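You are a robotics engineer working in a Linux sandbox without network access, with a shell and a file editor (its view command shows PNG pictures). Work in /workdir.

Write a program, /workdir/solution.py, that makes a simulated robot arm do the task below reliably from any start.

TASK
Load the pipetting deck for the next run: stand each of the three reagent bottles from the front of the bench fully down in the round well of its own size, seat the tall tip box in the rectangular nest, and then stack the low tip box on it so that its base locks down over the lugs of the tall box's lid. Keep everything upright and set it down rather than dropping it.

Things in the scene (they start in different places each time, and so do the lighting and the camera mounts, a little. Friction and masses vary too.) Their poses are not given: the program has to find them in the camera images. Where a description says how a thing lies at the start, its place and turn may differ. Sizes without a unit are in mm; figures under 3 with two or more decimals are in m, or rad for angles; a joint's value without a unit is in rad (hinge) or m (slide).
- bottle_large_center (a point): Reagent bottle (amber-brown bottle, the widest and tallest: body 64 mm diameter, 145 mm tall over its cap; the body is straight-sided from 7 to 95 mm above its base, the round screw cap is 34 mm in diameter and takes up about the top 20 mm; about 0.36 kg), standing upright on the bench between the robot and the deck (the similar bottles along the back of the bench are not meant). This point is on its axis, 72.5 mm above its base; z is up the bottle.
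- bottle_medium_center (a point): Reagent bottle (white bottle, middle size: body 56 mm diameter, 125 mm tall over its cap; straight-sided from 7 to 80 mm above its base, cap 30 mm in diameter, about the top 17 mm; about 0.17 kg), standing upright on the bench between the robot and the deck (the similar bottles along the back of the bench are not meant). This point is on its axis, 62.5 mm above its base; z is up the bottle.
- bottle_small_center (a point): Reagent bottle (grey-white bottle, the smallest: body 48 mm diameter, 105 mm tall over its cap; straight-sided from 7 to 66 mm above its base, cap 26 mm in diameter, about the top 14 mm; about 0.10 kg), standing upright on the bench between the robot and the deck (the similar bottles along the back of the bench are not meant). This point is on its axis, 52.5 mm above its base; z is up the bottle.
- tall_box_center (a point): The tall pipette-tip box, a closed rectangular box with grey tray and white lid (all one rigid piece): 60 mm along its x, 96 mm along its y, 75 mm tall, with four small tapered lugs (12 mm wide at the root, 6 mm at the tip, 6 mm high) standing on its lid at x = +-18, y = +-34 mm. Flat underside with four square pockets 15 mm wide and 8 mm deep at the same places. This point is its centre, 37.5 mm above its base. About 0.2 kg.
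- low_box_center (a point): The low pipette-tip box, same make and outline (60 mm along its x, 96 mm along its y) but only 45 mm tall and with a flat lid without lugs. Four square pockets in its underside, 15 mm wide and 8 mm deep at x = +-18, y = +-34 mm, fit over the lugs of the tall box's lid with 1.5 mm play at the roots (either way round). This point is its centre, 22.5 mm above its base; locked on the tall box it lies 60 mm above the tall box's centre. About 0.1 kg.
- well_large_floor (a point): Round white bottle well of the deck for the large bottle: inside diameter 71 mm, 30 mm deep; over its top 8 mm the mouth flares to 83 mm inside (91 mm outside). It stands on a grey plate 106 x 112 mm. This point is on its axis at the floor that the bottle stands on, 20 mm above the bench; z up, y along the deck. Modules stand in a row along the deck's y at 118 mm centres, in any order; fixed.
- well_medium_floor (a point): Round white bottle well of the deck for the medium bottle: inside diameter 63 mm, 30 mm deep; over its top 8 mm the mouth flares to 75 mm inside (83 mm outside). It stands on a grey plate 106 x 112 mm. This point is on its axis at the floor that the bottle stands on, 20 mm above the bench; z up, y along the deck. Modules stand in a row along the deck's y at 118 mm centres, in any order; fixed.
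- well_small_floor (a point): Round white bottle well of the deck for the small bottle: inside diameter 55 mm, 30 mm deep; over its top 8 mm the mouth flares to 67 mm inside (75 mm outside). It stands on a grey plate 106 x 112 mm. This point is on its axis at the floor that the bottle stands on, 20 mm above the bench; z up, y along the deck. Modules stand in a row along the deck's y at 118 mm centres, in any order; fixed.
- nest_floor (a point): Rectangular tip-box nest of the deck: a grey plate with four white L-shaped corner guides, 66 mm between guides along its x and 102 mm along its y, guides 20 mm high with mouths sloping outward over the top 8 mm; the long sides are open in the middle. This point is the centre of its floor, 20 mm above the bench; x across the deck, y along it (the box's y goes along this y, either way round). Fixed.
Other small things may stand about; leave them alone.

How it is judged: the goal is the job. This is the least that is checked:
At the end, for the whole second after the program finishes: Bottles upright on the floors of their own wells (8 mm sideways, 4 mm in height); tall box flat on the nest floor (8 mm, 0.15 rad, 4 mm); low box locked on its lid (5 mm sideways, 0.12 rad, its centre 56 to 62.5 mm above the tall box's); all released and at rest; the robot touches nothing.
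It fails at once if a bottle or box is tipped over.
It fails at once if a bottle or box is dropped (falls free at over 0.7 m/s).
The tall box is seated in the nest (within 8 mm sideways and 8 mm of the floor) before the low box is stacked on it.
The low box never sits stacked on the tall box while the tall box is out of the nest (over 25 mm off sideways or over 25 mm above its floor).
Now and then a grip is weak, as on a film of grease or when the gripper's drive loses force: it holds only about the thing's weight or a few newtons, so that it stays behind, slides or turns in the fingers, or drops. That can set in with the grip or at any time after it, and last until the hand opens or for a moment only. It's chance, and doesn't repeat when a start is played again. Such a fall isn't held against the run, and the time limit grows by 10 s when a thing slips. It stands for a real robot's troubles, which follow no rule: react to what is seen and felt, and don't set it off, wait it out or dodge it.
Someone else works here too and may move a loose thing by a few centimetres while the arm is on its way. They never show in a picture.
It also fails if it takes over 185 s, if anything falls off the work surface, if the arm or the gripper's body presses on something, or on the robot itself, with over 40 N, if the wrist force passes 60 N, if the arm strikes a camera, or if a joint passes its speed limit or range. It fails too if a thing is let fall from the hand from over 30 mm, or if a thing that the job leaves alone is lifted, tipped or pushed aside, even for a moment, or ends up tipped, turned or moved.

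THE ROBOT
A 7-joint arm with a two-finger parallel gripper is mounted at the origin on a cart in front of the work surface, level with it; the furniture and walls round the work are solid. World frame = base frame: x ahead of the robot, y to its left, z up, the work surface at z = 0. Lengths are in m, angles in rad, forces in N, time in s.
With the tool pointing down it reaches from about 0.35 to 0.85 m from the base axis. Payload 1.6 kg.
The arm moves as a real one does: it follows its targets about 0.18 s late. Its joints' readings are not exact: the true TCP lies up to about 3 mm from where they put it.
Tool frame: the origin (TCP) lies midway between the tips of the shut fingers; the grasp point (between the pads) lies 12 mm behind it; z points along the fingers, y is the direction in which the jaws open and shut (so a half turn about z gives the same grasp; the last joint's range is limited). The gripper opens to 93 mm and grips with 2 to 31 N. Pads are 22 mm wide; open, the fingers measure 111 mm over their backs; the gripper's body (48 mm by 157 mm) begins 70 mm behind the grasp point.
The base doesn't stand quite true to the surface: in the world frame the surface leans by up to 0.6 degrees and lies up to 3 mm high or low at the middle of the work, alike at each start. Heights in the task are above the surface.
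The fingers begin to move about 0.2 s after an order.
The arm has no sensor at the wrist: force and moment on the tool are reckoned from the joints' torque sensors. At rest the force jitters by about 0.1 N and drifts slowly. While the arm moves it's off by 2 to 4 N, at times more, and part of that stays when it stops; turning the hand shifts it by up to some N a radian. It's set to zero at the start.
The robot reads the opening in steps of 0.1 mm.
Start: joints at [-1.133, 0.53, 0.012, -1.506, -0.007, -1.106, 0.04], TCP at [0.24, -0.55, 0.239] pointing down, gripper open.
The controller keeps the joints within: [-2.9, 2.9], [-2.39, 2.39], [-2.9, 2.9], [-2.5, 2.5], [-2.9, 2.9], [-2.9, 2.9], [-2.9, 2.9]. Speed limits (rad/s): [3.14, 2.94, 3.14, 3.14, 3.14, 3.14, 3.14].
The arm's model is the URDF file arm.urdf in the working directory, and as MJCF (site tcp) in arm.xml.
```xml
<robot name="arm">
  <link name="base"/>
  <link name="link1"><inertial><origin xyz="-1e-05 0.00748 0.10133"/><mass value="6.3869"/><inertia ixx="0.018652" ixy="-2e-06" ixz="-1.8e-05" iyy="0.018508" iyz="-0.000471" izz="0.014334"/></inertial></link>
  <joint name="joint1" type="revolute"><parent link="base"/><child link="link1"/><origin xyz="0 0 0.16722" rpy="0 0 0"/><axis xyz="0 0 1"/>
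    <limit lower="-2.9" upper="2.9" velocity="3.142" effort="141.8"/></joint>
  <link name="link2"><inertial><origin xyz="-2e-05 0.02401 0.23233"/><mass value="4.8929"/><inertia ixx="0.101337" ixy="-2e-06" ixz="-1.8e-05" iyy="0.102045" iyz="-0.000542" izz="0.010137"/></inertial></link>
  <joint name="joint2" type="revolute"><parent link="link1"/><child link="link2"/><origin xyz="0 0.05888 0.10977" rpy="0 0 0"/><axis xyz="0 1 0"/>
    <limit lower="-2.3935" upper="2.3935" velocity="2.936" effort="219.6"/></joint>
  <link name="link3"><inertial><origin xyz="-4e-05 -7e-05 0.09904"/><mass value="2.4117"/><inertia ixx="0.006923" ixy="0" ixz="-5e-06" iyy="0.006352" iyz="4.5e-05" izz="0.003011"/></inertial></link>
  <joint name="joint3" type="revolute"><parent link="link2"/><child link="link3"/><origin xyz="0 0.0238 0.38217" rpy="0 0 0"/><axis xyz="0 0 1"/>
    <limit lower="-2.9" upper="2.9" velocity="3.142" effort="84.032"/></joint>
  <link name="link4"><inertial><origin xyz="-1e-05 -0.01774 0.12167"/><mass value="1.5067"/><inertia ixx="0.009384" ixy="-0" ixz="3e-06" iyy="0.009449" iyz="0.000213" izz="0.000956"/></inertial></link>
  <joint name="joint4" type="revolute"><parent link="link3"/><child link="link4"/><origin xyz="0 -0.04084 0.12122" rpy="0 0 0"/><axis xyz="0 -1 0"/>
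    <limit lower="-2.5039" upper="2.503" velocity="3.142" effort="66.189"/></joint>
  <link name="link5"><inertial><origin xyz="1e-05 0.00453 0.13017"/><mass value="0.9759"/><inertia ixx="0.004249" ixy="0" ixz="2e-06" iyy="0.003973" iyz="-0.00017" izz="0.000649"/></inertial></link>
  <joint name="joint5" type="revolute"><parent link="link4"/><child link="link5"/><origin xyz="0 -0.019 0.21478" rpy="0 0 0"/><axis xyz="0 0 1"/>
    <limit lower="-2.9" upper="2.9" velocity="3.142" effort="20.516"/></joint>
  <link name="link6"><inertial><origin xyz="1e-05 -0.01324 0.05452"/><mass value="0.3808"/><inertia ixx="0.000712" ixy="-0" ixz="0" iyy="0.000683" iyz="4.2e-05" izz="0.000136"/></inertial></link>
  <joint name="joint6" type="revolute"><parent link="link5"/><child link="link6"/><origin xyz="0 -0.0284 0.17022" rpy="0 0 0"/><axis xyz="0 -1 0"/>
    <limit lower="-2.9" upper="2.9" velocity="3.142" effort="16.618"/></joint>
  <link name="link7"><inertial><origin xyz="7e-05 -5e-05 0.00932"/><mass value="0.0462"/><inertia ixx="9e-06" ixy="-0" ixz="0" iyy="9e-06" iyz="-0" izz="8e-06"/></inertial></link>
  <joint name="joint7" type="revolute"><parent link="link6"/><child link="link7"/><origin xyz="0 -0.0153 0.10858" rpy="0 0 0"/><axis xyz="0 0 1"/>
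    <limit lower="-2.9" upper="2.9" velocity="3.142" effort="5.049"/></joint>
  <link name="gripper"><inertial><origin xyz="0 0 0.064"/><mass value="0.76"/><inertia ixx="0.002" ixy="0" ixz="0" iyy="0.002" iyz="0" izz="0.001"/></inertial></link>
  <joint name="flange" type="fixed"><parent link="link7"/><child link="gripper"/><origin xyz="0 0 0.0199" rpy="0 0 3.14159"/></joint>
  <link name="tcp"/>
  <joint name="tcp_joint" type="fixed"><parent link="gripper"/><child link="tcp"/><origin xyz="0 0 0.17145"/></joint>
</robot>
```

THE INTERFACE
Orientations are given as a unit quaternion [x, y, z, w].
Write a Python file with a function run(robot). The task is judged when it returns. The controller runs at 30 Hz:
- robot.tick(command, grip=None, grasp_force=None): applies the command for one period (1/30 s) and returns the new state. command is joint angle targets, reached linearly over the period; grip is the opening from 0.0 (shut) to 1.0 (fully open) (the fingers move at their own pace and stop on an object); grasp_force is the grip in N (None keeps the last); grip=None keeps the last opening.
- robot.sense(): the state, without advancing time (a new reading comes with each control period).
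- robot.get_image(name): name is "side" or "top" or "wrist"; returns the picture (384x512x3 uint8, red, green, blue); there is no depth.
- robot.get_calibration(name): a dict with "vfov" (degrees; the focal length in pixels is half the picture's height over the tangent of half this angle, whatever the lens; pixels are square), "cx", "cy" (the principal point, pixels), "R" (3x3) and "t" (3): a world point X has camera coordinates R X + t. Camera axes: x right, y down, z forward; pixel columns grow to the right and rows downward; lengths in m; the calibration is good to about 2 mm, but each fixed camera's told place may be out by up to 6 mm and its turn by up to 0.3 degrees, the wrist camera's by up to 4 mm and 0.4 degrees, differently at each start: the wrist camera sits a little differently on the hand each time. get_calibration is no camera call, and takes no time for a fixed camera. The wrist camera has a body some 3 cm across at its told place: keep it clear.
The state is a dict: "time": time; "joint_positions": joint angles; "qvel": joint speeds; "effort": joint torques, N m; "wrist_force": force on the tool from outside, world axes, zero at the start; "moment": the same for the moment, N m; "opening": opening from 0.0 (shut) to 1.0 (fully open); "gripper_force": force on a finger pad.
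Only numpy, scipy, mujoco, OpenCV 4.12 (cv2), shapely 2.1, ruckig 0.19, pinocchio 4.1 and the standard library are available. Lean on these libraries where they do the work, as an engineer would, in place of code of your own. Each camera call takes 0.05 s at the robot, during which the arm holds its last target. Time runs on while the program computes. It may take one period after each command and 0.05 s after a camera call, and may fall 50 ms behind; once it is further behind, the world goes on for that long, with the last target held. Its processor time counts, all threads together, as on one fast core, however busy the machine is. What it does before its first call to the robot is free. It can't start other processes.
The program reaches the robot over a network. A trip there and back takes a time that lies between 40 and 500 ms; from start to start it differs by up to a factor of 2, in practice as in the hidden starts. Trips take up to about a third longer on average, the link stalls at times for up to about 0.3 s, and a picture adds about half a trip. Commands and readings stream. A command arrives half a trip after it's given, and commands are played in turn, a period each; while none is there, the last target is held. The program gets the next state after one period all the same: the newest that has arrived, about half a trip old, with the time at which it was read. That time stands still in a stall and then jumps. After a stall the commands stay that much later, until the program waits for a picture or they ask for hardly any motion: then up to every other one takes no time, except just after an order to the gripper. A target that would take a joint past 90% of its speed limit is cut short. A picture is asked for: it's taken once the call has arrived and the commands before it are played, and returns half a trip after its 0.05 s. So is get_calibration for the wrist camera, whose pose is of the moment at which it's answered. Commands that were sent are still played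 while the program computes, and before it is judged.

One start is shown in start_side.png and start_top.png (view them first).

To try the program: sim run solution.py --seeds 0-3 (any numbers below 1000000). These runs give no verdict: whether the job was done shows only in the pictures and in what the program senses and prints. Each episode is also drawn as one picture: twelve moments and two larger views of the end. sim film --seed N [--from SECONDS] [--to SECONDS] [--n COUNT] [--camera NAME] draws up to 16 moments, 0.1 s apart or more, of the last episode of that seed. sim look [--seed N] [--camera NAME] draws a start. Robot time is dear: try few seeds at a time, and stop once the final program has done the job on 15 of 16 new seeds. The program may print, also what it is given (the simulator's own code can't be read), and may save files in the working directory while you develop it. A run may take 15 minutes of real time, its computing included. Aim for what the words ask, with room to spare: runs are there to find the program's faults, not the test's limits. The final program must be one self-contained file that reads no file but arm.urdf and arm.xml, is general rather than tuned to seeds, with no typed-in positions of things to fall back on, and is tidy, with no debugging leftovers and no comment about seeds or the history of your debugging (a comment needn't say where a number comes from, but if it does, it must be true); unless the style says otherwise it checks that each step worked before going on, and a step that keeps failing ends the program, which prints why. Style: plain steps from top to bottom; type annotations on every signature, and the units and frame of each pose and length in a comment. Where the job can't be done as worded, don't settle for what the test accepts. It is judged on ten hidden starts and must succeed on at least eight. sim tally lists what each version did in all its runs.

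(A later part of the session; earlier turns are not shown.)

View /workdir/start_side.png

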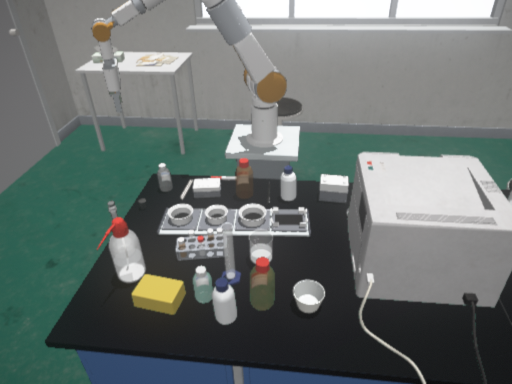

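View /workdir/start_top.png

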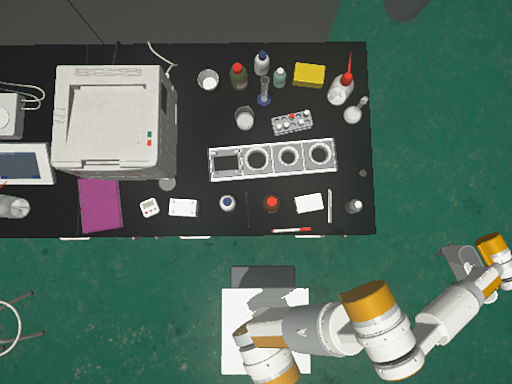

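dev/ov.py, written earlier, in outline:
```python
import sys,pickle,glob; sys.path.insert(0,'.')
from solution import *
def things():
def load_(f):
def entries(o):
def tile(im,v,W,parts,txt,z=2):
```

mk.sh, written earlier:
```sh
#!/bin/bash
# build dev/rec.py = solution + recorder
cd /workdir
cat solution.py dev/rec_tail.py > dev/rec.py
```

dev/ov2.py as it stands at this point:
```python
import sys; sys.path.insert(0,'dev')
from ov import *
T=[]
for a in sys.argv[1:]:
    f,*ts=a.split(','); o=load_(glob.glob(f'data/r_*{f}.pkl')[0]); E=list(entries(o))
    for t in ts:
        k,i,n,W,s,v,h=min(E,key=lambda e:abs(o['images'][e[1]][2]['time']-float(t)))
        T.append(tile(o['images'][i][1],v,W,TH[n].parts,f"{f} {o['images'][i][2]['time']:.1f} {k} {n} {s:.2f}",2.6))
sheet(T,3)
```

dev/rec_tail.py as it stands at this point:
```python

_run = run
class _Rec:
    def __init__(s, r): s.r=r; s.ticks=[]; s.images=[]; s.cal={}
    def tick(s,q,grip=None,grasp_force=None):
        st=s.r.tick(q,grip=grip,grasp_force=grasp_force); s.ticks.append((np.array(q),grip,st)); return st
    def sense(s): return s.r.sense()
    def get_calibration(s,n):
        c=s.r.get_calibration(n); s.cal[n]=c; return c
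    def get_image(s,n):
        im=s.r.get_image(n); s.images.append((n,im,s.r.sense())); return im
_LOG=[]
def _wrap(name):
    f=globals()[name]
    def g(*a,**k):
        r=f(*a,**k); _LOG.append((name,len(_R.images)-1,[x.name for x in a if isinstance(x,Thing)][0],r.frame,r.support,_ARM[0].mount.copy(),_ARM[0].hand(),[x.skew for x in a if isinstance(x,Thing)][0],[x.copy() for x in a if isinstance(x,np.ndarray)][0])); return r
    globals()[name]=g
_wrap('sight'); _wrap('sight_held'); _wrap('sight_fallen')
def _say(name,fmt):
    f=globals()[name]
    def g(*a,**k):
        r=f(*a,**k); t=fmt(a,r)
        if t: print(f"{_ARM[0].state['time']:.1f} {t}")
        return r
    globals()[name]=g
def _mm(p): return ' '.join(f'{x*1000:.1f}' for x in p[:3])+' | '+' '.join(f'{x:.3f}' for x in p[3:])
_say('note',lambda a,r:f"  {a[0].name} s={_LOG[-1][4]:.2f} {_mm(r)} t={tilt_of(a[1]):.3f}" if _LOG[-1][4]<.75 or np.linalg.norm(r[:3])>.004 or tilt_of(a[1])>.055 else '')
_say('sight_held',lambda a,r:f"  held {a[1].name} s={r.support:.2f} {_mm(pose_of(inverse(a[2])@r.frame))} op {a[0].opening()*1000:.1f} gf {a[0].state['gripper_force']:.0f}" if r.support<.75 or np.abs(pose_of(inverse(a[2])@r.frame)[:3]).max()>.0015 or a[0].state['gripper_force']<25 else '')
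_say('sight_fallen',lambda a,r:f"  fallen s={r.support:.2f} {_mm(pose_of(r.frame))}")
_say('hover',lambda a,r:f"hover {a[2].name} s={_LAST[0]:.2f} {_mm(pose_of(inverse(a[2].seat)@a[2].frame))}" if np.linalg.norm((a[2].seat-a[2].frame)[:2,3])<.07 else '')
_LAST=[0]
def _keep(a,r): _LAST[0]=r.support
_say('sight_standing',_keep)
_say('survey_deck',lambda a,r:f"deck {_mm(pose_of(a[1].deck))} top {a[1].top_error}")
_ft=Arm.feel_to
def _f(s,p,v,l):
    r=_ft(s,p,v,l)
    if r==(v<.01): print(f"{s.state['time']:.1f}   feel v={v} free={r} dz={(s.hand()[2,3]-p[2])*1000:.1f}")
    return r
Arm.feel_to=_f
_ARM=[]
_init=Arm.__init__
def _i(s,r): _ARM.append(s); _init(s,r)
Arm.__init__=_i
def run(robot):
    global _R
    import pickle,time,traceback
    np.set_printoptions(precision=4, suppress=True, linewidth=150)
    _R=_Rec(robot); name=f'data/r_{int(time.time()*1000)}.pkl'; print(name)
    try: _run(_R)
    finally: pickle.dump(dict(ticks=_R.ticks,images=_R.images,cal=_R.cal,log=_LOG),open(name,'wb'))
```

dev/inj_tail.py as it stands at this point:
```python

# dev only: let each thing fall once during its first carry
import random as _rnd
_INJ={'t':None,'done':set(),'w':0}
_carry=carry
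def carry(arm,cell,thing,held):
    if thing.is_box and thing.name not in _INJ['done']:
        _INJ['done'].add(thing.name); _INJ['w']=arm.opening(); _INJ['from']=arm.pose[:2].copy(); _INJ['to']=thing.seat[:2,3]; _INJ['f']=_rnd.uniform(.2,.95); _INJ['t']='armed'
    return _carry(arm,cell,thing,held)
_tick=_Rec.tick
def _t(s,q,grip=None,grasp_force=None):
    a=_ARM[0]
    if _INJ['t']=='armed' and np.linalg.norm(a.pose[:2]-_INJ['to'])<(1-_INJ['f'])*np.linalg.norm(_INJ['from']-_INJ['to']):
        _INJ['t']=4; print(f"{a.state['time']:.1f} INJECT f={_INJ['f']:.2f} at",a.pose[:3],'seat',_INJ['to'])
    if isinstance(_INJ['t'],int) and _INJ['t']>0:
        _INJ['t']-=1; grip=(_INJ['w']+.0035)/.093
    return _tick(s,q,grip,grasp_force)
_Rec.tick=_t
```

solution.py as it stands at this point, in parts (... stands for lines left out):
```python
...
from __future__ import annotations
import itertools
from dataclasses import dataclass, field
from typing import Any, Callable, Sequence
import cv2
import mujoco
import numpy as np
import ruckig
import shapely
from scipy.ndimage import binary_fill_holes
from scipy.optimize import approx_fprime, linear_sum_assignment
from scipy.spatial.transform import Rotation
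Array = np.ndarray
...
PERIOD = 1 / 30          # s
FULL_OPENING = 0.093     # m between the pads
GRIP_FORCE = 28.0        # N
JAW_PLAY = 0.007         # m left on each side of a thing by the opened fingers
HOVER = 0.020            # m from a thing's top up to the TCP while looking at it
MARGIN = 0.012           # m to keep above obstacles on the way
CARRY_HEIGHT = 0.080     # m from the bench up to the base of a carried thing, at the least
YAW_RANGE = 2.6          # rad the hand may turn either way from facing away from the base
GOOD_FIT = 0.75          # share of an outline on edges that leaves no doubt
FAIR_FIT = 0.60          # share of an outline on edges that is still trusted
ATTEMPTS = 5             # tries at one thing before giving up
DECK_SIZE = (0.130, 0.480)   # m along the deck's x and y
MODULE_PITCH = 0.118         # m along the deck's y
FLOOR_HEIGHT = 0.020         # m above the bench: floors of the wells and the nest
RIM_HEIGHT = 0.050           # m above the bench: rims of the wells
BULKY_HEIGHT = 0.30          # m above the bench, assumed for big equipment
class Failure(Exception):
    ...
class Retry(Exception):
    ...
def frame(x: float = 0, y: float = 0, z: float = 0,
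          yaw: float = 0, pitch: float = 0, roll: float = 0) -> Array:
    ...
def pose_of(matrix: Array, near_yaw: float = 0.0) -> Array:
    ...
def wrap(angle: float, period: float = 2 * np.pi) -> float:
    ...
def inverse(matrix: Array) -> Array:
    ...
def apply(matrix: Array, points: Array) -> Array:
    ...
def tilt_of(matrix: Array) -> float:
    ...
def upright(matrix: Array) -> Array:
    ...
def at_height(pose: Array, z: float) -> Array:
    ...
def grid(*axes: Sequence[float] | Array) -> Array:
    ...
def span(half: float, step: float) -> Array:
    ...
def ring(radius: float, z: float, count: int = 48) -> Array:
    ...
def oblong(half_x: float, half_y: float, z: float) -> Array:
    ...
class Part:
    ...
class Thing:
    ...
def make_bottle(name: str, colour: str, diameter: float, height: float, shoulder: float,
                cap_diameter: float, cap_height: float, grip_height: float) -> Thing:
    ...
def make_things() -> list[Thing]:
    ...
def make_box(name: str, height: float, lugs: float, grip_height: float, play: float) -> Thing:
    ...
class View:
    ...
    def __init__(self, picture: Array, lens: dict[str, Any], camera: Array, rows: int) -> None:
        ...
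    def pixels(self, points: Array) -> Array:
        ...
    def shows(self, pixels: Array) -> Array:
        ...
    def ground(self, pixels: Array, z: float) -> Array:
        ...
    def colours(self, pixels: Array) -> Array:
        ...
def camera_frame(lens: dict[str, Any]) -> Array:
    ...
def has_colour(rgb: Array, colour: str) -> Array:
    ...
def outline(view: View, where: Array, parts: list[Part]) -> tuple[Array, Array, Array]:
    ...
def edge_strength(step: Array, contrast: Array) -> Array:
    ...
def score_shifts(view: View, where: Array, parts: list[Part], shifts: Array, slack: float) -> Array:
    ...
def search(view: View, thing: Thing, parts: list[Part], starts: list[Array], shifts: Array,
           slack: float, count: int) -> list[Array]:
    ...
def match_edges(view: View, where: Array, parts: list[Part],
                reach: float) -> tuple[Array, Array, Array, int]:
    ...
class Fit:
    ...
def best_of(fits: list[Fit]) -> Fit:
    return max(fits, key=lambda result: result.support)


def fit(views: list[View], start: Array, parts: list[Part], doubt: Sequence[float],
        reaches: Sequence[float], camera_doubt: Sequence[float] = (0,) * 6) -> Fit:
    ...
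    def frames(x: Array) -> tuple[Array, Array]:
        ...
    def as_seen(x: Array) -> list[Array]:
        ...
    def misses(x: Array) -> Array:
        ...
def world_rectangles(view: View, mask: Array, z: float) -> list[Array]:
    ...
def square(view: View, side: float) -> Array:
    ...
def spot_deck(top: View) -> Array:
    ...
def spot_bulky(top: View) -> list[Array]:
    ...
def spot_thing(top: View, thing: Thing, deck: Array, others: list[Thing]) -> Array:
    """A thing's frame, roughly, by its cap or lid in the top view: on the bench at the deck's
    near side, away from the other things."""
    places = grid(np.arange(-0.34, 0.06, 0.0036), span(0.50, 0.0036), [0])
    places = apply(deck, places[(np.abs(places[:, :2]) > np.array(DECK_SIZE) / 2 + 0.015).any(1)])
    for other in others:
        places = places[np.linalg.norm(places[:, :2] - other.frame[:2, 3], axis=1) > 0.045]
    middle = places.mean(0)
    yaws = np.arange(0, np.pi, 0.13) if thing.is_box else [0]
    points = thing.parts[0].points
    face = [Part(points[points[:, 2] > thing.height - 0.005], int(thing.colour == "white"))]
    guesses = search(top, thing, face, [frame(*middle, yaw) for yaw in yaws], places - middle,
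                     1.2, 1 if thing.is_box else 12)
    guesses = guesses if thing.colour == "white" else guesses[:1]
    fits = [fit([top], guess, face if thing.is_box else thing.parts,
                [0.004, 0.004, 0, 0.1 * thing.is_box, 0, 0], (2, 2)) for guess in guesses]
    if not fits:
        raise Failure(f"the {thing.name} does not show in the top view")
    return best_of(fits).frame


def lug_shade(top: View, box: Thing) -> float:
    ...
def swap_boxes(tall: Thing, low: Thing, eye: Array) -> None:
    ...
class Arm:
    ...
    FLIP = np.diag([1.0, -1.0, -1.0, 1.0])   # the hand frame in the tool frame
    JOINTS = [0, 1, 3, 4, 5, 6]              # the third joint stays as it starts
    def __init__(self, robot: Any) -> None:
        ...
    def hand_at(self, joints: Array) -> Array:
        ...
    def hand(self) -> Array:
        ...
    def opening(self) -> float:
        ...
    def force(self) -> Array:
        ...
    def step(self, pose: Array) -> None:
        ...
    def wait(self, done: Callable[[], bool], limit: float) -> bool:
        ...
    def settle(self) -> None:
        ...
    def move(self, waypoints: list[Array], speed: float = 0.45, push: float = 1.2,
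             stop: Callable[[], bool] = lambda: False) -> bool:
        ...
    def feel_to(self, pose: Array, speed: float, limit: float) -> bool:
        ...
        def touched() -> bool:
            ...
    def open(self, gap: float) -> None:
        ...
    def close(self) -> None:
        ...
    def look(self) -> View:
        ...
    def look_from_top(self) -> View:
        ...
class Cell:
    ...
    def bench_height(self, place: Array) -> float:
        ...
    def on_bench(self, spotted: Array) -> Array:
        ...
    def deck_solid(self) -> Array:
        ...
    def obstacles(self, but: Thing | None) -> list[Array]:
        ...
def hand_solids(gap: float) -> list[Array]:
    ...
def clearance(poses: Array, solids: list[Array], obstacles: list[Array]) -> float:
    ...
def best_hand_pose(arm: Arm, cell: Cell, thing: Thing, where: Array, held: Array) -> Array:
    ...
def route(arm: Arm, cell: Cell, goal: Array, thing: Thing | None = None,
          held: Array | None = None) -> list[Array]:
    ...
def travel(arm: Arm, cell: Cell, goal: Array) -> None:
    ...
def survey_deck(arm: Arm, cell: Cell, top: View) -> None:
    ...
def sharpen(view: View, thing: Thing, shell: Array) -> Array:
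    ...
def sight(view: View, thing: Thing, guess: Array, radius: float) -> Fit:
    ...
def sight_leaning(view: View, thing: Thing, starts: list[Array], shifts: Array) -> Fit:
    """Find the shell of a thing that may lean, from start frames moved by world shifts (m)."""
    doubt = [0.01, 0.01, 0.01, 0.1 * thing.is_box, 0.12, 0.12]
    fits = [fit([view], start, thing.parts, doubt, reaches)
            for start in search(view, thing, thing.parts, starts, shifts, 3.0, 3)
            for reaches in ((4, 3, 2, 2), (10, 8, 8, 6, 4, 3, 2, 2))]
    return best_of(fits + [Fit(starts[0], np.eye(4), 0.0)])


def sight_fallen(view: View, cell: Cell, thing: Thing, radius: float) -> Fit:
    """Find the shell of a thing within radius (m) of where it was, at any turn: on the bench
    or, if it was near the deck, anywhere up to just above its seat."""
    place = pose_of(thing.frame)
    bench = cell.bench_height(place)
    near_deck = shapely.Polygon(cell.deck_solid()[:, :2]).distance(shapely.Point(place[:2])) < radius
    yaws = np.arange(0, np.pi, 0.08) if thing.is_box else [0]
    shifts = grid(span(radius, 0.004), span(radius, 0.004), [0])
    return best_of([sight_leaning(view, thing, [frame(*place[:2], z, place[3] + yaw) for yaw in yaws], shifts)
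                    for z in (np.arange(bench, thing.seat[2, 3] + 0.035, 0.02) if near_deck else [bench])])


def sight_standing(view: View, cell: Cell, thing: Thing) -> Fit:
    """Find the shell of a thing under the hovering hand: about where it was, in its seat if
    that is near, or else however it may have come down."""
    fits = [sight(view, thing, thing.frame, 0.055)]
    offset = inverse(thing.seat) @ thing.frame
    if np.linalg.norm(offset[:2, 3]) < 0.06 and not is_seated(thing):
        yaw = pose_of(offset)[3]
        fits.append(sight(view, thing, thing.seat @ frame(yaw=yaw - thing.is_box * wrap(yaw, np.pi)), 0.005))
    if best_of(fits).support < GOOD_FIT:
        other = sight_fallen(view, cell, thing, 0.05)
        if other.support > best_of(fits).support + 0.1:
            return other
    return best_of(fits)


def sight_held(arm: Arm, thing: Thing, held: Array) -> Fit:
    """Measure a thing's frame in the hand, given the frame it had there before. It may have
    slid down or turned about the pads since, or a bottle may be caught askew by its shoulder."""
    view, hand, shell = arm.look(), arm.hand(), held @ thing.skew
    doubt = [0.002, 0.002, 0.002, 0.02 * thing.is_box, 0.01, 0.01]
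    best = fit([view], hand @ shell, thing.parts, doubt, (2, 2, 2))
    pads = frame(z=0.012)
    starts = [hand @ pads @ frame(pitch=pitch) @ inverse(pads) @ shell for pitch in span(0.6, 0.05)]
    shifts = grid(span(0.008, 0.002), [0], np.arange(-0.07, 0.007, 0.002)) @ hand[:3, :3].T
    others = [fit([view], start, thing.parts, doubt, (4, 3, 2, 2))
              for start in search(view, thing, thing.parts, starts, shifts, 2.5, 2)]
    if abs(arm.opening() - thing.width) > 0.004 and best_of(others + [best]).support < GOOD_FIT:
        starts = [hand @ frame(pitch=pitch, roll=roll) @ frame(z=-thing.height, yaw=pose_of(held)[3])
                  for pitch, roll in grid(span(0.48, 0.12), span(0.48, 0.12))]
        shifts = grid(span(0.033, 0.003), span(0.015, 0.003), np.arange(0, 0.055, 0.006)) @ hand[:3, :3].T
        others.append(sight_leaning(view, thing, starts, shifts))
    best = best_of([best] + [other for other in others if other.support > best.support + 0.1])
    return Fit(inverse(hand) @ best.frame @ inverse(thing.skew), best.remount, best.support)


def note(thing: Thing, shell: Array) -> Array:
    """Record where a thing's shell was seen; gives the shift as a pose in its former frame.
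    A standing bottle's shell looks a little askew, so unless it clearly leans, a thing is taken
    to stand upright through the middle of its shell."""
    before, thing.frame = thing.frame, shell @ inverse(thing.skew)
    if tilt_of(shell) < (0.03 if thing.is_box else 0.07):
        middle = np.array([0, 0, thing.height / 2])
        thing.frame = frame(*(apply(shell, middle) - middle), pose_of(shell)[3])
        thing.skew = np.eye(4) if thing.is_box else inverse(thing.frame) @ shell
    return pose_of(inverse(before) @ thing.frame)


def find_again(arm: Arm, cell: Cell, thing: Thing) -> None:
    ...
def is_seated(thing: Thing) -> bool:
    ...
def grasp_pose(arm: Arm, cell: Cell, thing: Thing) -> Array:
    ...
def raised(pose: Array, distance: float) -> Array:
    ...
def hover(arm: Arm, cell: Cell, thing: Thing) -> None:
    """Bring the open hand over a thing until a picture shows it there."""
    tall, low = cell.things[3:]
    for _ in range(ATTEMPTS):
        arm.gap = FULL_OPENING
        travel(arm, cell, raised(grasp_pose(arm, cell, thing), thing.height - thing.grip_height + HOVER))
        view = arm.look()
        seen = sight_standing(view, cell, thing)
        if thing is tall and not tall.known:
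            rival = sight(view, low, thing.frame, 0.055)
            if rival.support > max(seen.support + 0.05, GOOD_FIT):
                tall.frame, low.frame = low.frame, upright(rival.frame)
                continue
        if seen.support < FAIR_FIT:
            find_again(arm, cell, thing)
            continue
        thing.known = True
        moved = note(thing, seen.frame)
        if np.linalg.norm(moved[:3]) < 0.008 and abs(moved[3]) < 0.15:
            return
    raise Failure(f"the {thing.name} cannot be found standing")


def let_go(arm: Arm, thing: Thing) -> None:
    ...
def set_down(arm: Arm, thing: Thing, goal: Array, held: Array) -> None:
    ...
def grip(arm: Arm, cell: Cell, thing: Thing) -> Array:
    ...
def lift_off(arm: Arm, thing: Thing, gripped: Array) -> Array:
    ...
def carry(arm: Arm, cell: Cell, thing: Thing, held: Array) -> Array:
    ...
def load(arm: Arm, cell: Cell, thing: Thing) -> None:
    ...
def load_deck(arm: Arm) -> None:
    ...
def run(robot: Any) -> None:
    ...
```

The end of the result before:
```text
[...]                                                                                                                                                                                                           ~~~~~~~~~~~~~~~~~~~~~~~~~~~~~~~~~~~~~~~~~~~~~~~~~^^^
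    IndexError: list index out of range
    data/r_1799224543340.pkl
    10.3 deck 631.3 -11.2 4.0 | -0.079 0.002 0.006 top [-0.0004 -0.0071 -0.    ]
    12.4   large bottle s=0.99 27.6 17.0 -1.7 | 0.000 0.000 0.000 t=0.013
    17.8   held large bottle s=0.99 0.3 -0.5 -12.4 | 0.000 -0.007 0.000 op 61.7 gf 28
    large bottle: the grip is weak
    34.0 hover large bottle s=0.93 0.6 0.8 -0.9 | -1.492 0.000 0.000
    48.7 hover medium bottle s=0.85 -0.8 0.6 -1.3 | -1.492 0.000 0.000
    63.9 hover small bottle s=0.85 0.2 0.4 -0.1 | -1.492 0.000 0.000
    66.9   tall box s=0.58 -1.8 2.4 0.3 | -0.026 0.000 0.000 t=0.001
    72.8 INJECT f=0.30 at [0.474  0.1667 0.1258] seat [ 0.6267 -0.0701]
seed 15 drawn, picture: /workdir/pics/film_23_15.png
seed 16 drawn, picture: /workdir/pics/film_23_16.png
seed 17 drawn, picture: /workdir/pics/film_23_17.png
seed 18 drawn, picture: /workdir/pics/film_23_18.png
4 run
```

```bash
cd /workdir; sed -i 's/\[x.copy() for x in a if isinstance(x,np.ndarray)\]\[0\]/[x.copy() for x in a if isinstance(x,np.ndarray)]/; s/s={_LOG\[-1\]\[4\]:.2f} {_mm(r)}/s={_LAST[0]:.2f} {_mm(r)}/; s/if _LOG\[-1\]\[4\]<.75 or np/if _LAST[0]<.75 or np/' dev/rec_tail.py
cat > dev/reg3.py <<'E'
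import sys,time; sys.path.insert(0,'dev')
from ov import *
m=mujoco.MjModel.from_xml_path('arm.xml'); d=mujoco.MjData(m)
T=[]
for f,dk,seat in [('541721',(.618,.027,.0034,-.081),(.6133,-.0318)),('542444',(.639,.011,.0034,-.02),(.6405,.0703)),('541300',(.617,-.008,.0037,-.015),(.6197,.1688)),('543340',(.631,-.011,.004,-.079),(.6267,-.07))]:
    o=load_(glob.glob(f'data/r_*{f}.pkl')[0]); _,im,s=o['images'][-1]; d.qpos[:]=s['joint_positions']; mujoco.mj_kinematics(m,d); h=np.eye(4); h[:3,:3]=d.site_xmat[0].reshape(3,3); h[:3,3]=d.site_xpos[0]; h=h@Arm.FLIP
    v=View(im,o['cal']['wrist'],h@o['log'][0][5],350); th=TH['tall box']; th.frame=upright(h@frame(.02,0,-.17)); th.seat=frame(*seat,.023); c=Cell([],frame(*dk),[],None)
    t0=time.time(); r=sight_fallen(v,c,th,.1); print(r.support,pose_of(r.frame),pose_of(th.frame),time.time()-t0)
    big=cv2.resize(im[...,::-1],None,fx=2,fy=2,interpolation=cv2.INTER_CUBIC).copy()
    for u in v.pixels(apply(r.frame,outline(v,r.frame,th.parts)[0]))*2+.5: cv2.circle(big,tuple(int(a) for a in u),1,(0,255,0),-1)
    T.append(big)
sheet(T,2)
E
OMP_NUM_THREADS=1 python dev/reg3.py
```

View /workdir/m.png

```text
0.9642857142857143 [ 0.4609 -0.0009  0.001  -2.5375 -0.0538  0.0216] [0.481  0.0342 0.0802 0.8492 0.     0.    ] 0.38710594177246094
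0.9883720930232558 [ 0.48    0.1233  0.0055 -2.4363  0.0013 -0.0079] [0.4936 0.1551 0.0798 1.0226 0.     0.    ] 0.3771698474884033
0.8865979381443299 [ 0.5979  0.1844  0.0338  1.5515 -0.0369  0.0122] [0.5953 0.1687 0.0798 1.555  0.     0.    ] 0.524498701095581
0.8045977011494253 [ 0.4644  0.082   0.0186 -2.46   -0.0922  0.0605] [0.4778 0.1561 0.0798 0.8915 0.     0.    ] 0.12737536430358887
```

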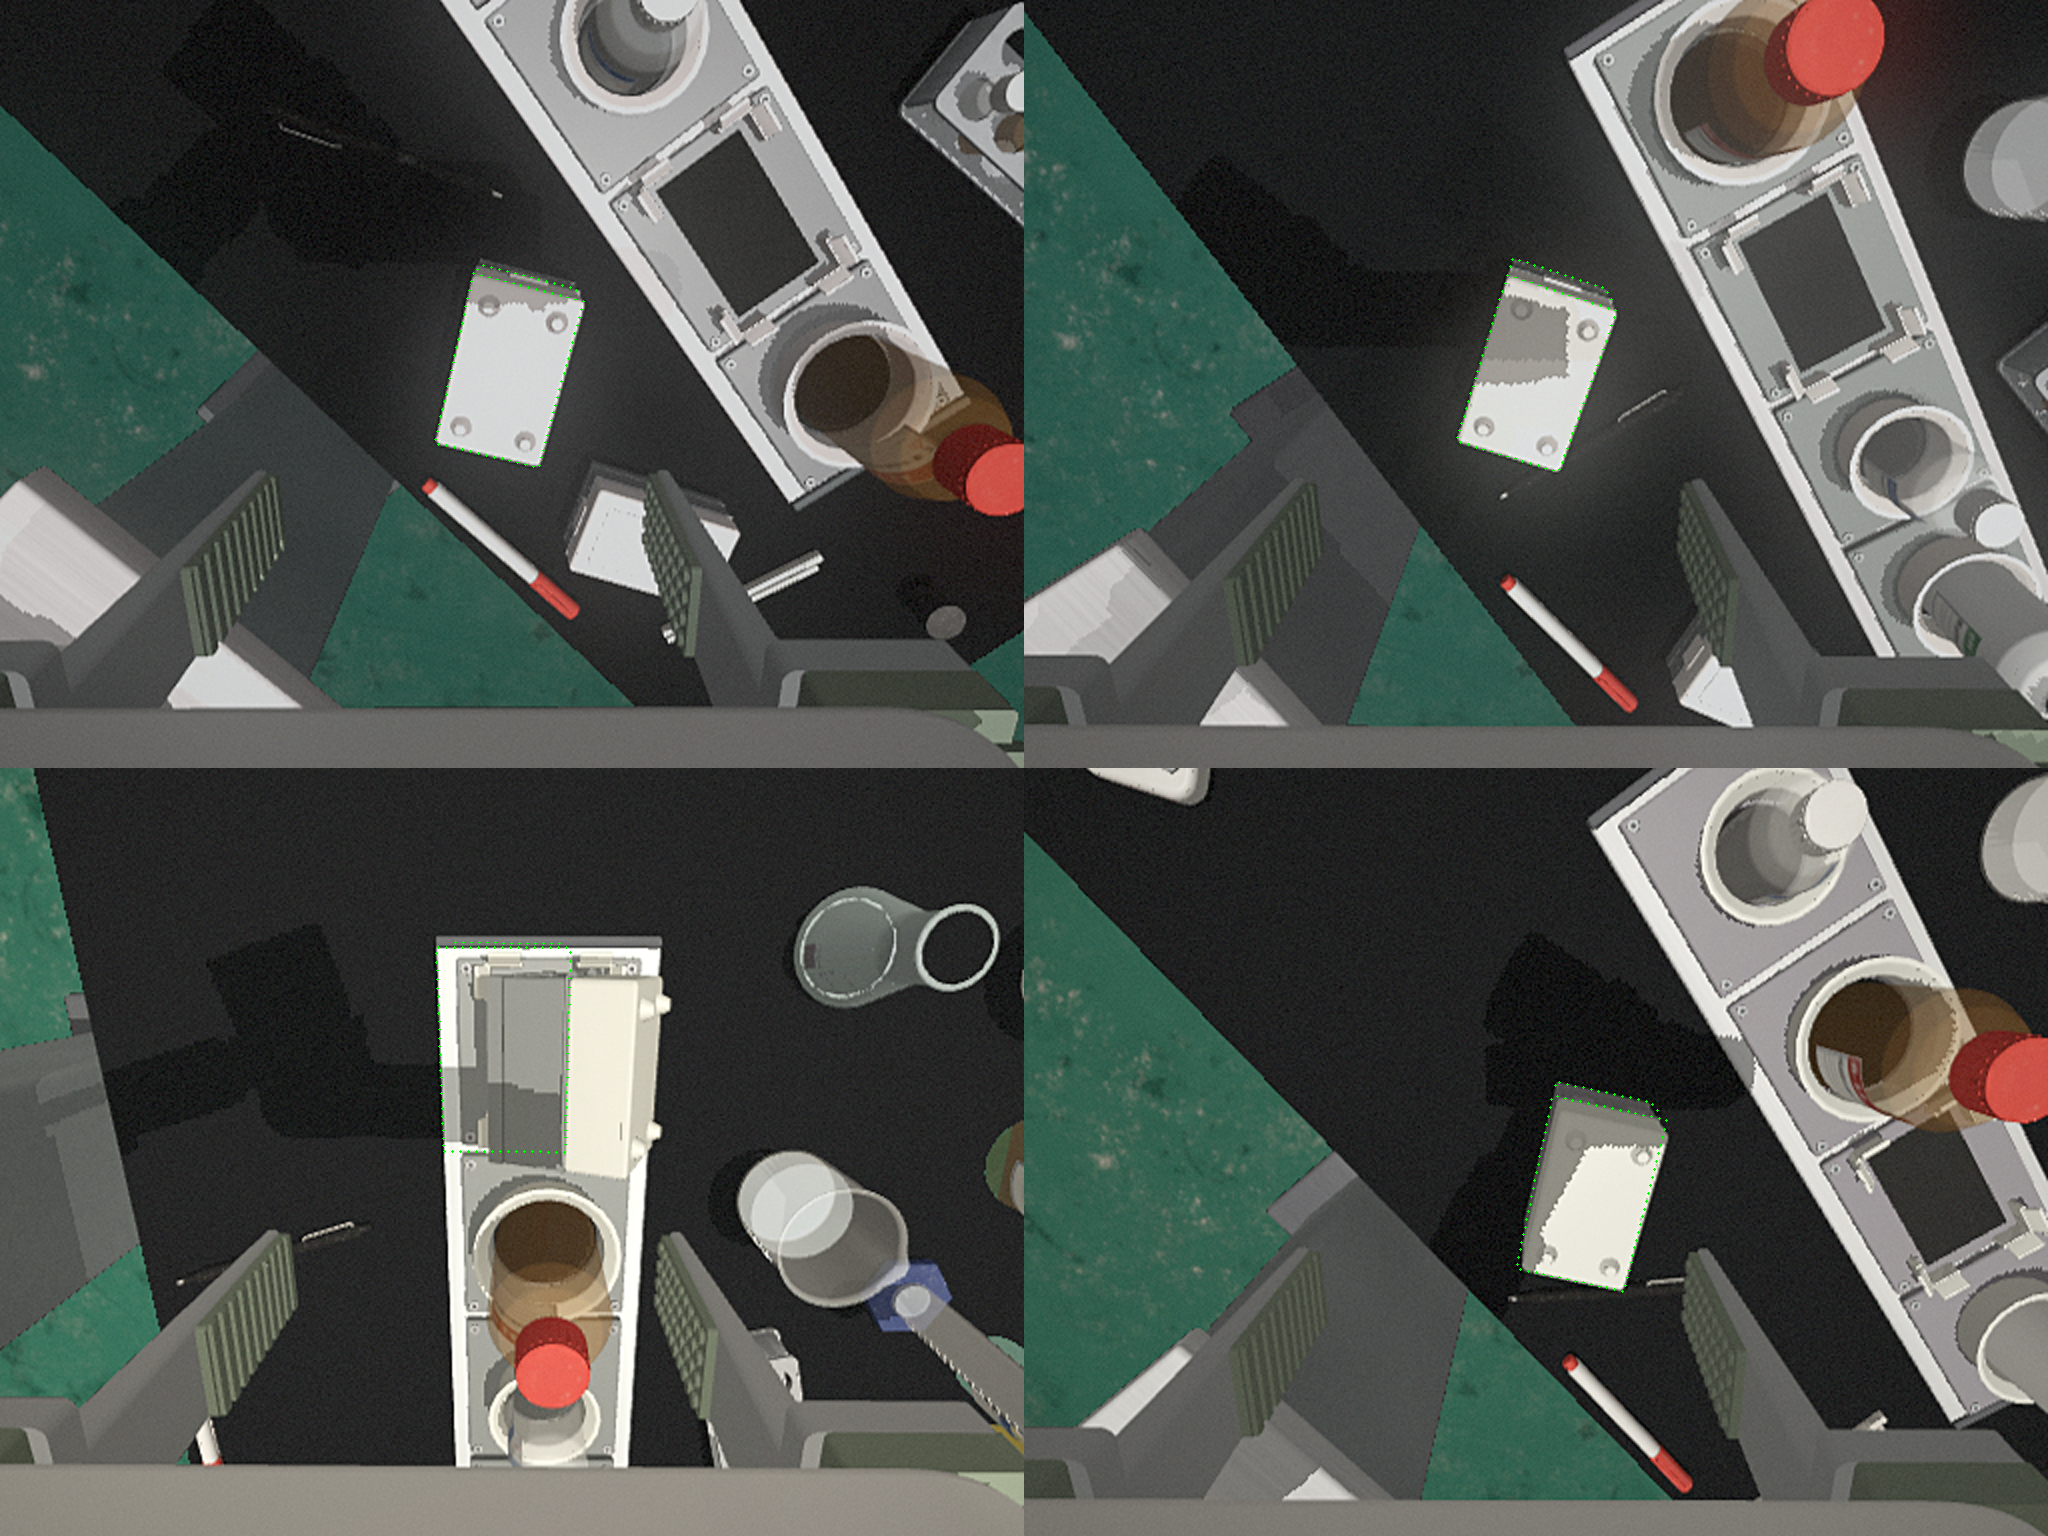

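```bash
cd /workdir; python - <<'E'
s=open('solution.py').read()
a=s.index("def sight_standing("); b=s.index("def sight_held(")
s=s[:a]+'''def sight_standing(view: View, cell: Cell, thing: Thing) -> Fit:
    """Find the shell of a thing under the hovering hand: about where it was, or else however it
    may have come down. Standing level, in its seat or on the bench, is believed if it fits as well."""
    best = sight(view, thing, thing.frame, 0.055)
    if best.support < GOOD_FIT:
        other = sight_fallen(view, cell, thing, 0.05)
        best = other if other.support > best.support + 0.1 else best
    pose, seat = pose_of(best.frame), pose_of(thing.seat)
    if np.linalg.norm(pose[:2] - seat[:2]) < 0.06:
        level = frame(*seat[:3], pose[3] - thing.is_box * wrap(pose[3] - seat[3], np.pi))
    else:
        level = frame(*pose[:2], cell.bench_height(pose), pose[3])
    if abs(pose[2] - level[2, 3]) < 0.004 and not leans(thing, best.frame):
        return best
    other = sight(view, thing, level, 0.015)
    return other if other.support > best.support - 0.05 else best


'''+s[b:]
s=s.replace('''def note(''','''def leans(thing: Thing, shell: Array) -> bool:
    """Whether a shell is clearly tilted. Even a standing bottle's shell looks a little askew."""
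    return tilt_of(shell) > (0.03 if thing.is_box else 0.07)


def note(''')
s=s.replace('''    A standing bottle's shell looks a little askew, so unless it clearly leans, a thing is taken
    to stand upright through the middle of its shell."""''','''    Unless it leans, the thing is taken to stand upright through the middle of its shell."""''').replace("if tilt_of(shell) < (0.03 if thing.is_box else 0.07):","if not leans(thing, shell):")
open('solution.py','w').write(s)
E
dev/mk.sh; cat dev/rec.py dev/inj_tail.py > dev/inj.py; sim run dev/inj.py --seeds 19-20 | grep -v "bottle: seated$"
```

```text
seed 19: ran (104.33 s, 11.43 s of it while the program computed)
  peaks (forces smoothed over 0.04 s; joint_speed as a share of its limit): {'wrist_N': 11.22, 'joint_speed': 0.48}
  printed:
    data/r_1799224670559.pkl
    10.2 deck 632.0 3.3 1.5 | -0.082 0.002 0.006 top [-0.0031 -0.009  -0.    ]
    25.5 hover large bottle s=0.94 0.3 -0.1 -1.7 | -1.489 0.000 0.000
    42.4 hover medium bottle s=0.88 -0.5 0.1 -1.2 | -1.489 0.000 0.000
    small bottle: the fingers did not close firmly on it
    57.3   held small bottle s=0.75 0.0 -0.1 -0.2 | 0.000 -0.001 -0.001 op 45.9 gf 28
    62.8 hover small bottle s=0.79 0.7 0.5 0.1 | -1.489 0.000 0.000
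    72.6 INJECT f=0.64 at [0.505  0.0687 0.1238] seat [ 0.6272 -0.0556]
    76.0   fallen s=0.71 534.1 41.5 -12.6 | -1.586 -0.026 -0.032
    76.0   tall box s=0.96 -15.9 -23.3 -93.9 | 2.992 -0.026 -0.032 t=0.041
    tall box: it slid out of the fingers
    78.4   fallen s=0.51 565.9 41.4 -0.0 | -1.579 -0.030 -0.020
    81.1   fallen s=0.77 565.5 41.6 9.3 | 1.535 0.034 0.013
    81.1   tall box s=0.46 -0.0 30.7 22.8 | 3.121 0.008 -0.018 t=0.037
    83.7   fallen s=0.52 571.9 42.7 8.2 | -1.594 0.041 0.039
    86.4   fallen s=0.74 565.5 43.9 15.0 | 1.558 -0.019 0.048
    86.4   tall box s=0.51 2.1 0.2 5.7 | 0.024 -0.053 0.034 t=0.052
    88.9   fallen s=0.58 558.0 37.5 10.2 | 1.570 0.053 0.172
    91.6   fallen s=0.72 565.3 40.8 16.1 | -1.582 -0.023 -0.048
    91.6   tall box s=0.55 -3.1 0.2 1.1 | 3.141 -0.041 0.001 t=0.053
    94.1   fallen s=0.55 564.8 53.3 9.1 | 1.547 -0.049 0.075
    96.8   fallen s=0.71 567.7 43.9 15.1 | 1.559 -0.020 0.013
    96.8   tall box s=0.52 -2.4 2.9 -0.8 | 3.141 -0.023 -0.048 t=0.024
    99.3   fallen s=0.53 569.9 42.0 8.1 | 1.555 -0.011 -0.013
    102.1   fallen s=0.76 570.0 40.9 17.0 | 1.558 0.021 -0.013
    102.1   tall box s=0.53 -1.4 -1.3 1.9 | -0.001 0.000 0.000 t=0.025
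    Stopped: the tall box cannot be found standing.
seed 20: ran (100.86 s, 10.07 s of it while the program computed)
  peaks (forces smoothed over 0.04 s; joint_speed as a share of its limit): {'wrist_N': 15.02, 'joint_speed': 0.66}; upsets: ['bottle_large was moved 26 mm at 11.0 s']
  printed:
    data/r_1799224670738.pkl
    9.9 deck 628.2 -33.0 2.6 | 0.012 0.001 0.007 top [0.0015 0.0059 0.    ]
    12.0   large bottle s=1.00 -20.9 13.9 -1.1 | 0.000 0.000 0.000 t=0.011
    27.1 hover large bottle s=0.88 1.1 0.1 -0.4 | -1.583 0.000 0.000
    41.8 hover medium bottle s=0.88 -0.2 0.4 -0.8 | -2.367 0.000 0.000
    56.7 hover small bottle s=0.79 1.0 1.1 -1.7 | -1.844 0.000 0.000
    58.9   fallen s=0.71 544.4 -375.8 -6.7 | -3.105 0.137 -0.040
    61.2   tall box s=0.86 6.9 2.2 -0.2 | -0.010 0.000 0.000 t=0.015
    65.6   held tall box s=0.70 0.1 0.3 -0.2 | -0.002 -0.006 0.000 op 59.8 gf 28
    66.9 INJECT f=0.33 at [ 0.4834 -0.2584  0.1237] seat [ 0.6303 -0.2102]
    69.6   fallen s=0.82 526.9 -383.4 -17.7 | -3.076 0.009 0.237
    tall box: it slid out of the fingers
    76.1   fallen s=0.62 550.1 -260.6 14.1 | 1.606 -0.065 -0.235
    78.7   fallen s=0.83 534.2 -264.8 8.9 | 1.592 0.010 -0.020
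    78.7   tall box s=0.56 -3.9 -0.1 7.8 | 0.080 0.000 0.000 t=0.022
    81.0   fallen s=0.55 571.6 -256.5 7.5 | 1.599 -0.033 -0.094
    83.4   fallen s=0.81 534.6 -260.5 24.8 | 1.600 -0.067 0.371
    83.4   tall box s=0.54 3.9 -1.3 15.9 | 0.008 -0.067 0.371 t=0.377
    86.2   fallen s=0.55 564.7 -256.2 10.1 | 1.580 -0.058 0.086
    89.3   fallen s=0.83 534.1 -263.4 4.7 | -1.548 0.009 0.014
    89.3   tall box s=0.52 -4.5 -6.1 -18.9 | 3.112 -0.060 0.372 t=0.017
    91.6   fallen s=0.57 581.7 -253.5 -7.9 | -1.545 0.022 0.219
    94.1   fallen s=0.82 533.0 -262.3 6.0 | -1.548 0.027 0.000
    94.1   tall box s=0.55 -0.4 -0.6 1.2 | -0.000 0.000 0.000 t=0.027
    96.3   fallen s=0.60 533.8 -261.3 7.8 | 1.601 -0.059 0.013
    98.9   fallen s=0.81 537.1 -260.6 20.7 | -1.541 0.060 -0.342
    98.9   tall box s=0.54 -2.7 4.1 14.7 | 0.007 0.060 -0.342 t=0.347
    Stopped: the tall box cannot be found standing.
seed 19 drawn, picture: /workdir/pics/film_25_19.png
seed 20 drawn, picture: /workdir/pics/film_25_20.png
2 run
```

```bash
cd /workdir; python - <<'E'
import sys; sys.path.insert(0,'dev')
from ov import *
T=[]
for f,ts in [('670559',(75.5,78,80.5)),('670738',(58.5,60.9,69.2))]:
    o=load_(glob.glob(f'data/r_*{f}.pkl')[0]); E=list(entries(o))
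    for t in ts:
        i=min(range(len(o['images'])),key=lambda j:abs(o['images'][j][2]['time']-t)); big=cv2.resize(o['images'][i][1][...,::-1],None,fx=1.3,fy=1.3,interpolation=cv2.INTER_CUBIC).copy()
        for k,j,n,W,s,v,h in E:
            if j==i and n=='tall box':
                print(f,t,k,round(s,2),pose_of(W))
                for u in v.pixels(apply(W,outline(v,W,TH[n].parts)[0]))*1.3: cv2.circle(big,tuple(int(a) for a in u),1,(0,255,0) if k=='sight' else (0,0,255),-1)
        T.append(big)
sheet(T,3)
E
```

View /workdir/m.png

```text
670559 75.5 sight_fallen 0.71 [ 0.5341  0.0415 -0.0126 -1.5864 -0.0258 -0.0315]
670559 78 sight 0.39 [ 0.5632  0.0377 -0.0153 -1.5806 -0.0257 -0.0314]
670559 78 sight_fallen 0.51 [ 0.5659  0.0414 -0.     -1.5789 -0.0305 -0.02  ]
670559 78 sight 0.46 [ 0.5672  0.0416 -0.0006 -1.5804 -0.0003 -0.0004]
670559 80.5 sight_fallen 0.77 [0.5655 0.0416 0.0093 1.5349 0.0343 0.0135]
670738 58.5 sight 0.45 [ 0.5209 -0.373  -0.0021 -3.081  -0.0007  0.0007]
670738 58.5 sight_fallen 0.71 [ 0.5444 -0.3758 -0.0067 -3.1047  0.1374 -0.0397]
670738 58.5 sight 0.43 [ 0.5292 -0.3799 -0.0032 -3.0791  0.0003  0.0001]
670738 60.9 sight 0.86 [ 0.4072 -0.2941  0.0008  1.2753 -0.0151  0.0013]
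670738 69.2 sight_fallen 0.82 [ 0.5269 -0.3834 -0.0177 -3.0761  0.0088  0.2374]
```

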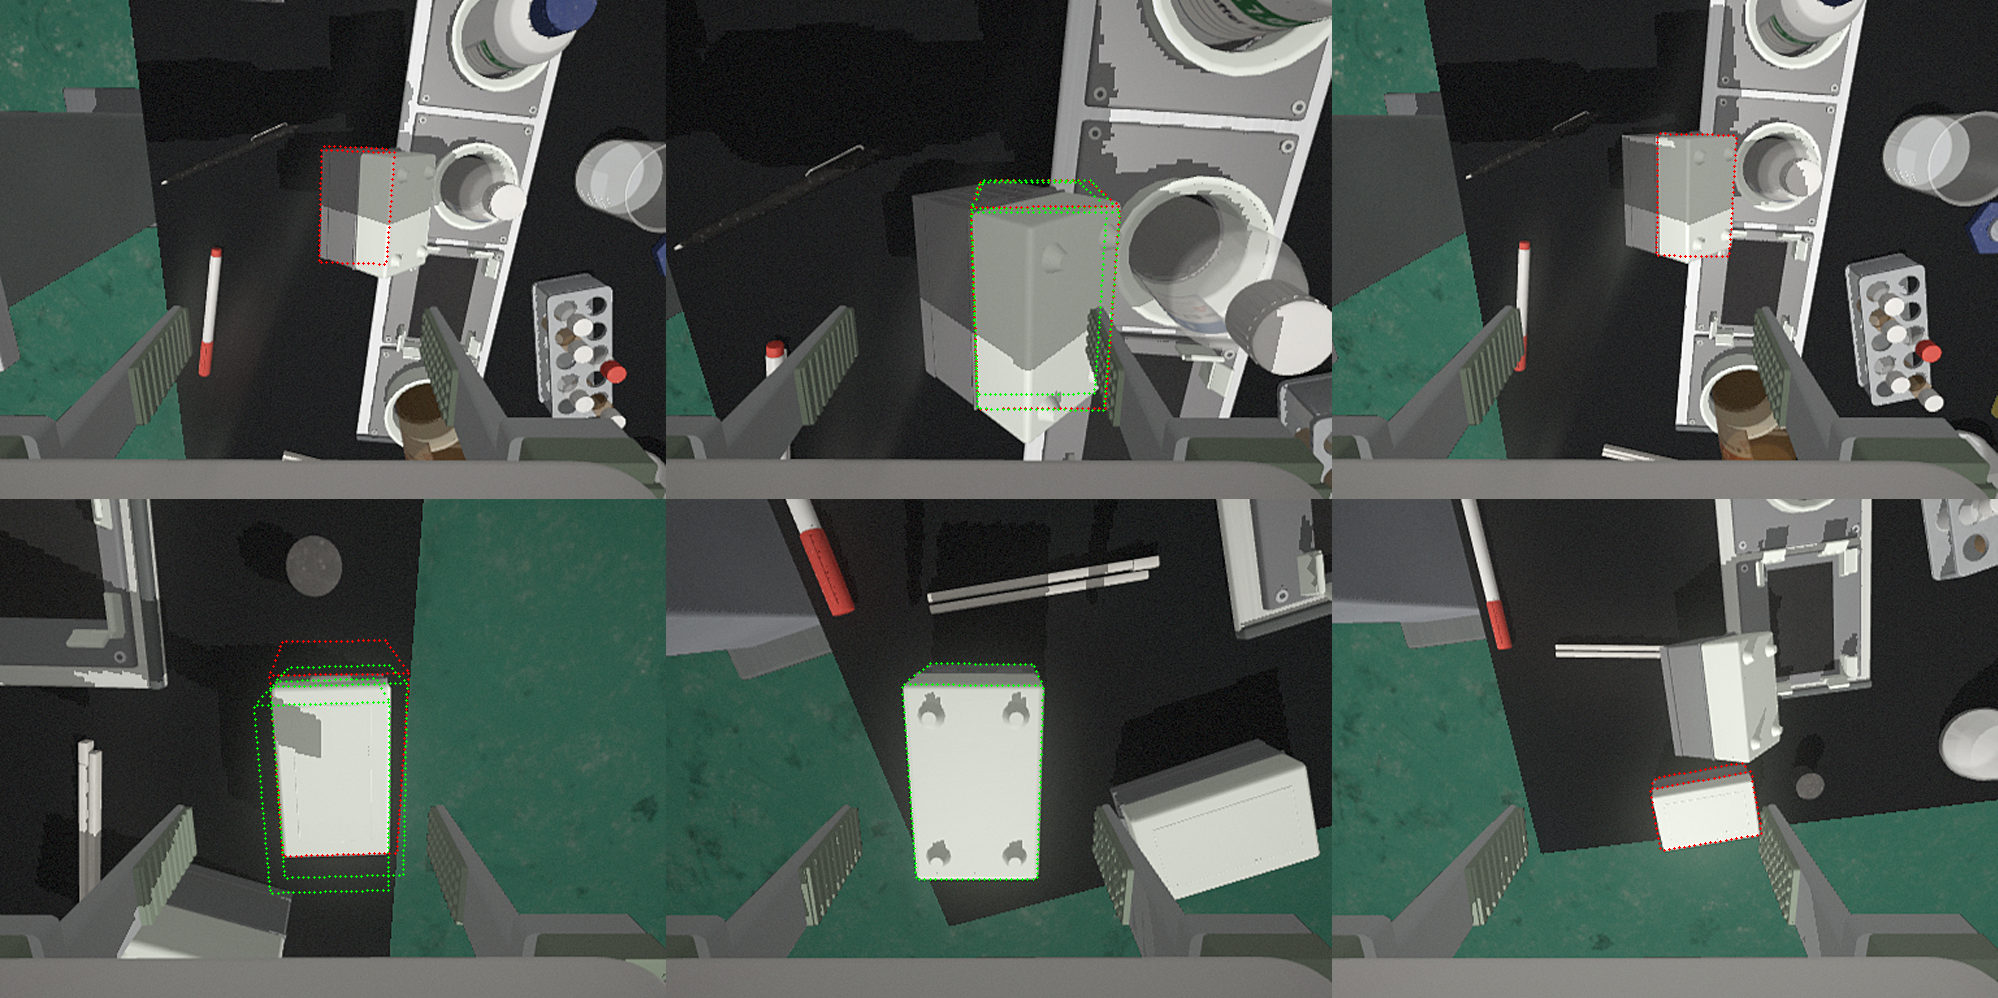

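```bash
cd /workdir; python - <<'E'
s=open('solution.py').read()
s=s.replace('''        seen = sight_standing(view, cell, thing)
        if thing is tall and not tall.known:
            rival = sight(view, low, thing.frame, 0.055)
            if rival.support > max(seen.support + 0.05, GOOD_FIT):
                tall.frame, low.frame = low.frame, upright(rival.frame)
                continue
''','''        if thing is tall and not tall.known:
            as_tall, as_low = (sight(view, box, tall.frame, 0.055) for box in (tall, low))
            if as_low.support > max(as_tall.support, FAIR_FIT):
                tall.frame, low.frame = low.frame, upright(as_low.frame)
                continue
        seen = sight_standing(view, cell, thing)
''')
s=s.replace('''    return best_of([sight_leaning(view, thing, [frame(*place[:2], z, place[3] + yaw) for yaw in yaws], shifts)
                    for z in (np.arange(bench, thing.seat[2, 3] + 0.035, 0.02) if near_deck else [bench])])
''','''    fits = [sight_leaning(view, thing, [frame(*place[:2], z, place[3] + yaw) for yaw in yaws], shifts)
            for z in (np.arange(bench, thing.seat[2, 3] + 0.035, 0.02) if near_deck else [bench])]
    return best_of([result for result in fits if result.frame[2, 3] > bench - 0.008])
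''')
s=s.replace("    return best_of(fits + [Fit(starts[0], np.eye(4), 0.0)])","    return best_of(fits)")
s=s.replace('''    return max(fits, key=lambda result: result.support)


def fit(''','''    """The best supported fit; one with no support if there are none."""
    return max(fits, key=lambda result: result.support, default=Fit(np.eye(4), np.eye(4), 0.0))


def fit(''')
open('solution.py','w').write(s)
s=open('dev/inj_tail.py').read()
s=s.replace("_rnd.uniform(.2,.95)","(.03 if thing.name=='tall box' else _rnd.uniform(.93,.97))")
open('dev/inj_tail.py','w').write(s)
E
dev/mk.sh; cat dev/rec.py dev/inj_tail.py > dev/inj.py; sim run dev/inj.py --seeds 20-21 | grep -v "bottle: seated$"
```

```text
seed 20: ran (128.41 s, 7.75 s of it while the program computed)
  peaks (forces smoothed over 0.04 s; joint_speed as a share of its limit): {'wrist_N': 14.69, 'joint_speed': 0.68}; upsets: ['bottle_large was moved 26 mm at 10.9 s']
  printed:
    data/r_1799224801435.pkl
    9.8 deck 628.2 -33.0 2.6 | 0.012 0.001 0.007 top [0.0015 0.0058 0.    ]
    11.9   large bottle s=0.99 -20.9 14.0 -1.1 | 0.000 0.000 0.000 t=0.012
    26.9 hover large bottle s=0.91 1.0 0.1 -0.4 | -1.583 0.000 0.000
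    41.7 hover medium bottle s=0.89 -0.1 0.4 -0.8 | -2.367 0.000 0.000
    56.2 hover small bottle s=0.78 0.6 0.8 -1.8 | -1.845 0.000 0.000
    60.5   tall box s=0.99 6.9 2.3 -0.4 | -0.009 0.000 0.000 t=0.016
    tall box: the fingers did not close firmly on it
    69.5   held tall box s=0.70 0.0 0.2 -0.2 | -0.001 -0.002 0.000 op 59.8 gf 28
    70.4 INJECT f=0.03 at [ 0.4158 -0.2906  0.1233] seat [ 0.6303 -0.2101]
    73.3   fallen s=0.00 0.0 0.0 0.0 | 0.000 0.000 0.000
    tall box: it slid out of the fingers
    79.4   tall box s=0.76 1.5 2.6 3.7 | 0.040 0.000 0.000 t=0.006
    83.7   held tall box s=0.68 9.3 0.7 -1.6 | 0.030 -0.111 -0.006 op 62.4 gf 27
    tall box: the grip is weak
    89.1   tall box s=0.80 -3.5 3.2 -1.2 | -0.026 0.000 0.000 t=0.006
    93.2   held tall box s=0.61 10.0 0.0 -4.5 | 0.031 -0.110 -0.003 op 62.4 gf 27
    tall box: the grip is weak
    98.9   tall box s=0.96 -6.4 -3.1 -1.3 | -0.006 0.000 0.000 t=0.008
    111.4 hover tall box s=0.93 -1.0 0.5 -0.4 | -0.002 0.000 0.000
    tall box: seated
    120.2 INJECT f=0.96 at [ 0.6268 -0.2171  0.1405] seat [ 0.6299 -0.2111]
    122.5   fallen s=0.92 633.2 -207.1 89.1 | -1.553 0.010 0.059
    122.5   low box s=0.97 -14.4 7.5 -31.5 | 0.093 0.010 0.059 t=0.060
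    low box: it slid out of the fingers
    125.7   low box s=0.92 2.9 -1.7 6.7 | 0.007 -0.010 -0.059 t=0.004
    125.7 hover low box s=0.92 1.0 -1.3 -0.6 | -3.128 0.000 0.000
    low box: seated
    The deck is loaded.
seed 21: ran (102.39 s, 6.08 s of it while the program computed)
  peaks (forces smoothed over 0.04 s; joint_speed as a share of its limit): {'wrist_N': 11.63, 'joint_speed': 0.49}
  printed:
    data/r_1799224801777.pkl
    10.1 deck 613.1 45.0 2.4 | -0.066 0.002 0.003 top [-0.0054 -0.0067 -0.    ]
    25.1 hover large bottle s=0.86 0.9 -0.0 -0.5 | -1.505 0.000 0.000
    40.0 hover medium bottle s=0.93 -1.4 0.0 1.2 | 2.422 0.000 0.000
    58.6   fallen s=0.77 606.1 -3.4 21.9 | -1.047 0.136 0.028
    58.6   small bottle s=0.73 -0.0 -0.1 0.3 | 0.000 0.000 0.000 t=0.034
    58.6 hover small bottle s=0.73 -0.3 -0.1 -0.2 | -2.552 0.000 0.000
    66.8 INJECT f=0.03 at [ 0.5226 -0.3699  0.125 ] seat [ 0.6015 -0.1317]
    69.7   fallen s=1.00 563.2 -392.6 1.2 | 2.665 0.002 0.007
    69.7   tall box s=0.96 31.5 -36.1 -80.0 | 2.500 0.000 0.000 t=0.008
    tall box: it slid out of the fingers
    84.6 hover tall box s=0.93 -0.6 0.1 -1.2 | -0.002 0.000 0.000
    tall box: seated
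    94.2 INJECT f=0.95 at [ 0.5952 -0.1297  0.1414] seat [ 0.6013 -0.1322]
    96.6   fallen s=0.98 597.8 -135.5 94.3 | 1.506 0.041 0.023
    96.6   low box s=0.99 -6.2 -7.0 -26.9 | 0.061 0.041 0.023 t=0.047
    low box: it slid out of the fingers
    99.8 hover low box s=0.93 -1.8 2.1 -0.8 | 0.011 0.000 0.000
    low box: seated
    The deck is loaded.
seed 20 drawn, picture: /workdir/pics/film_27_20.png
seed 21 drawn, picture: /workdir/pics/film_27_21.png
2 run
```

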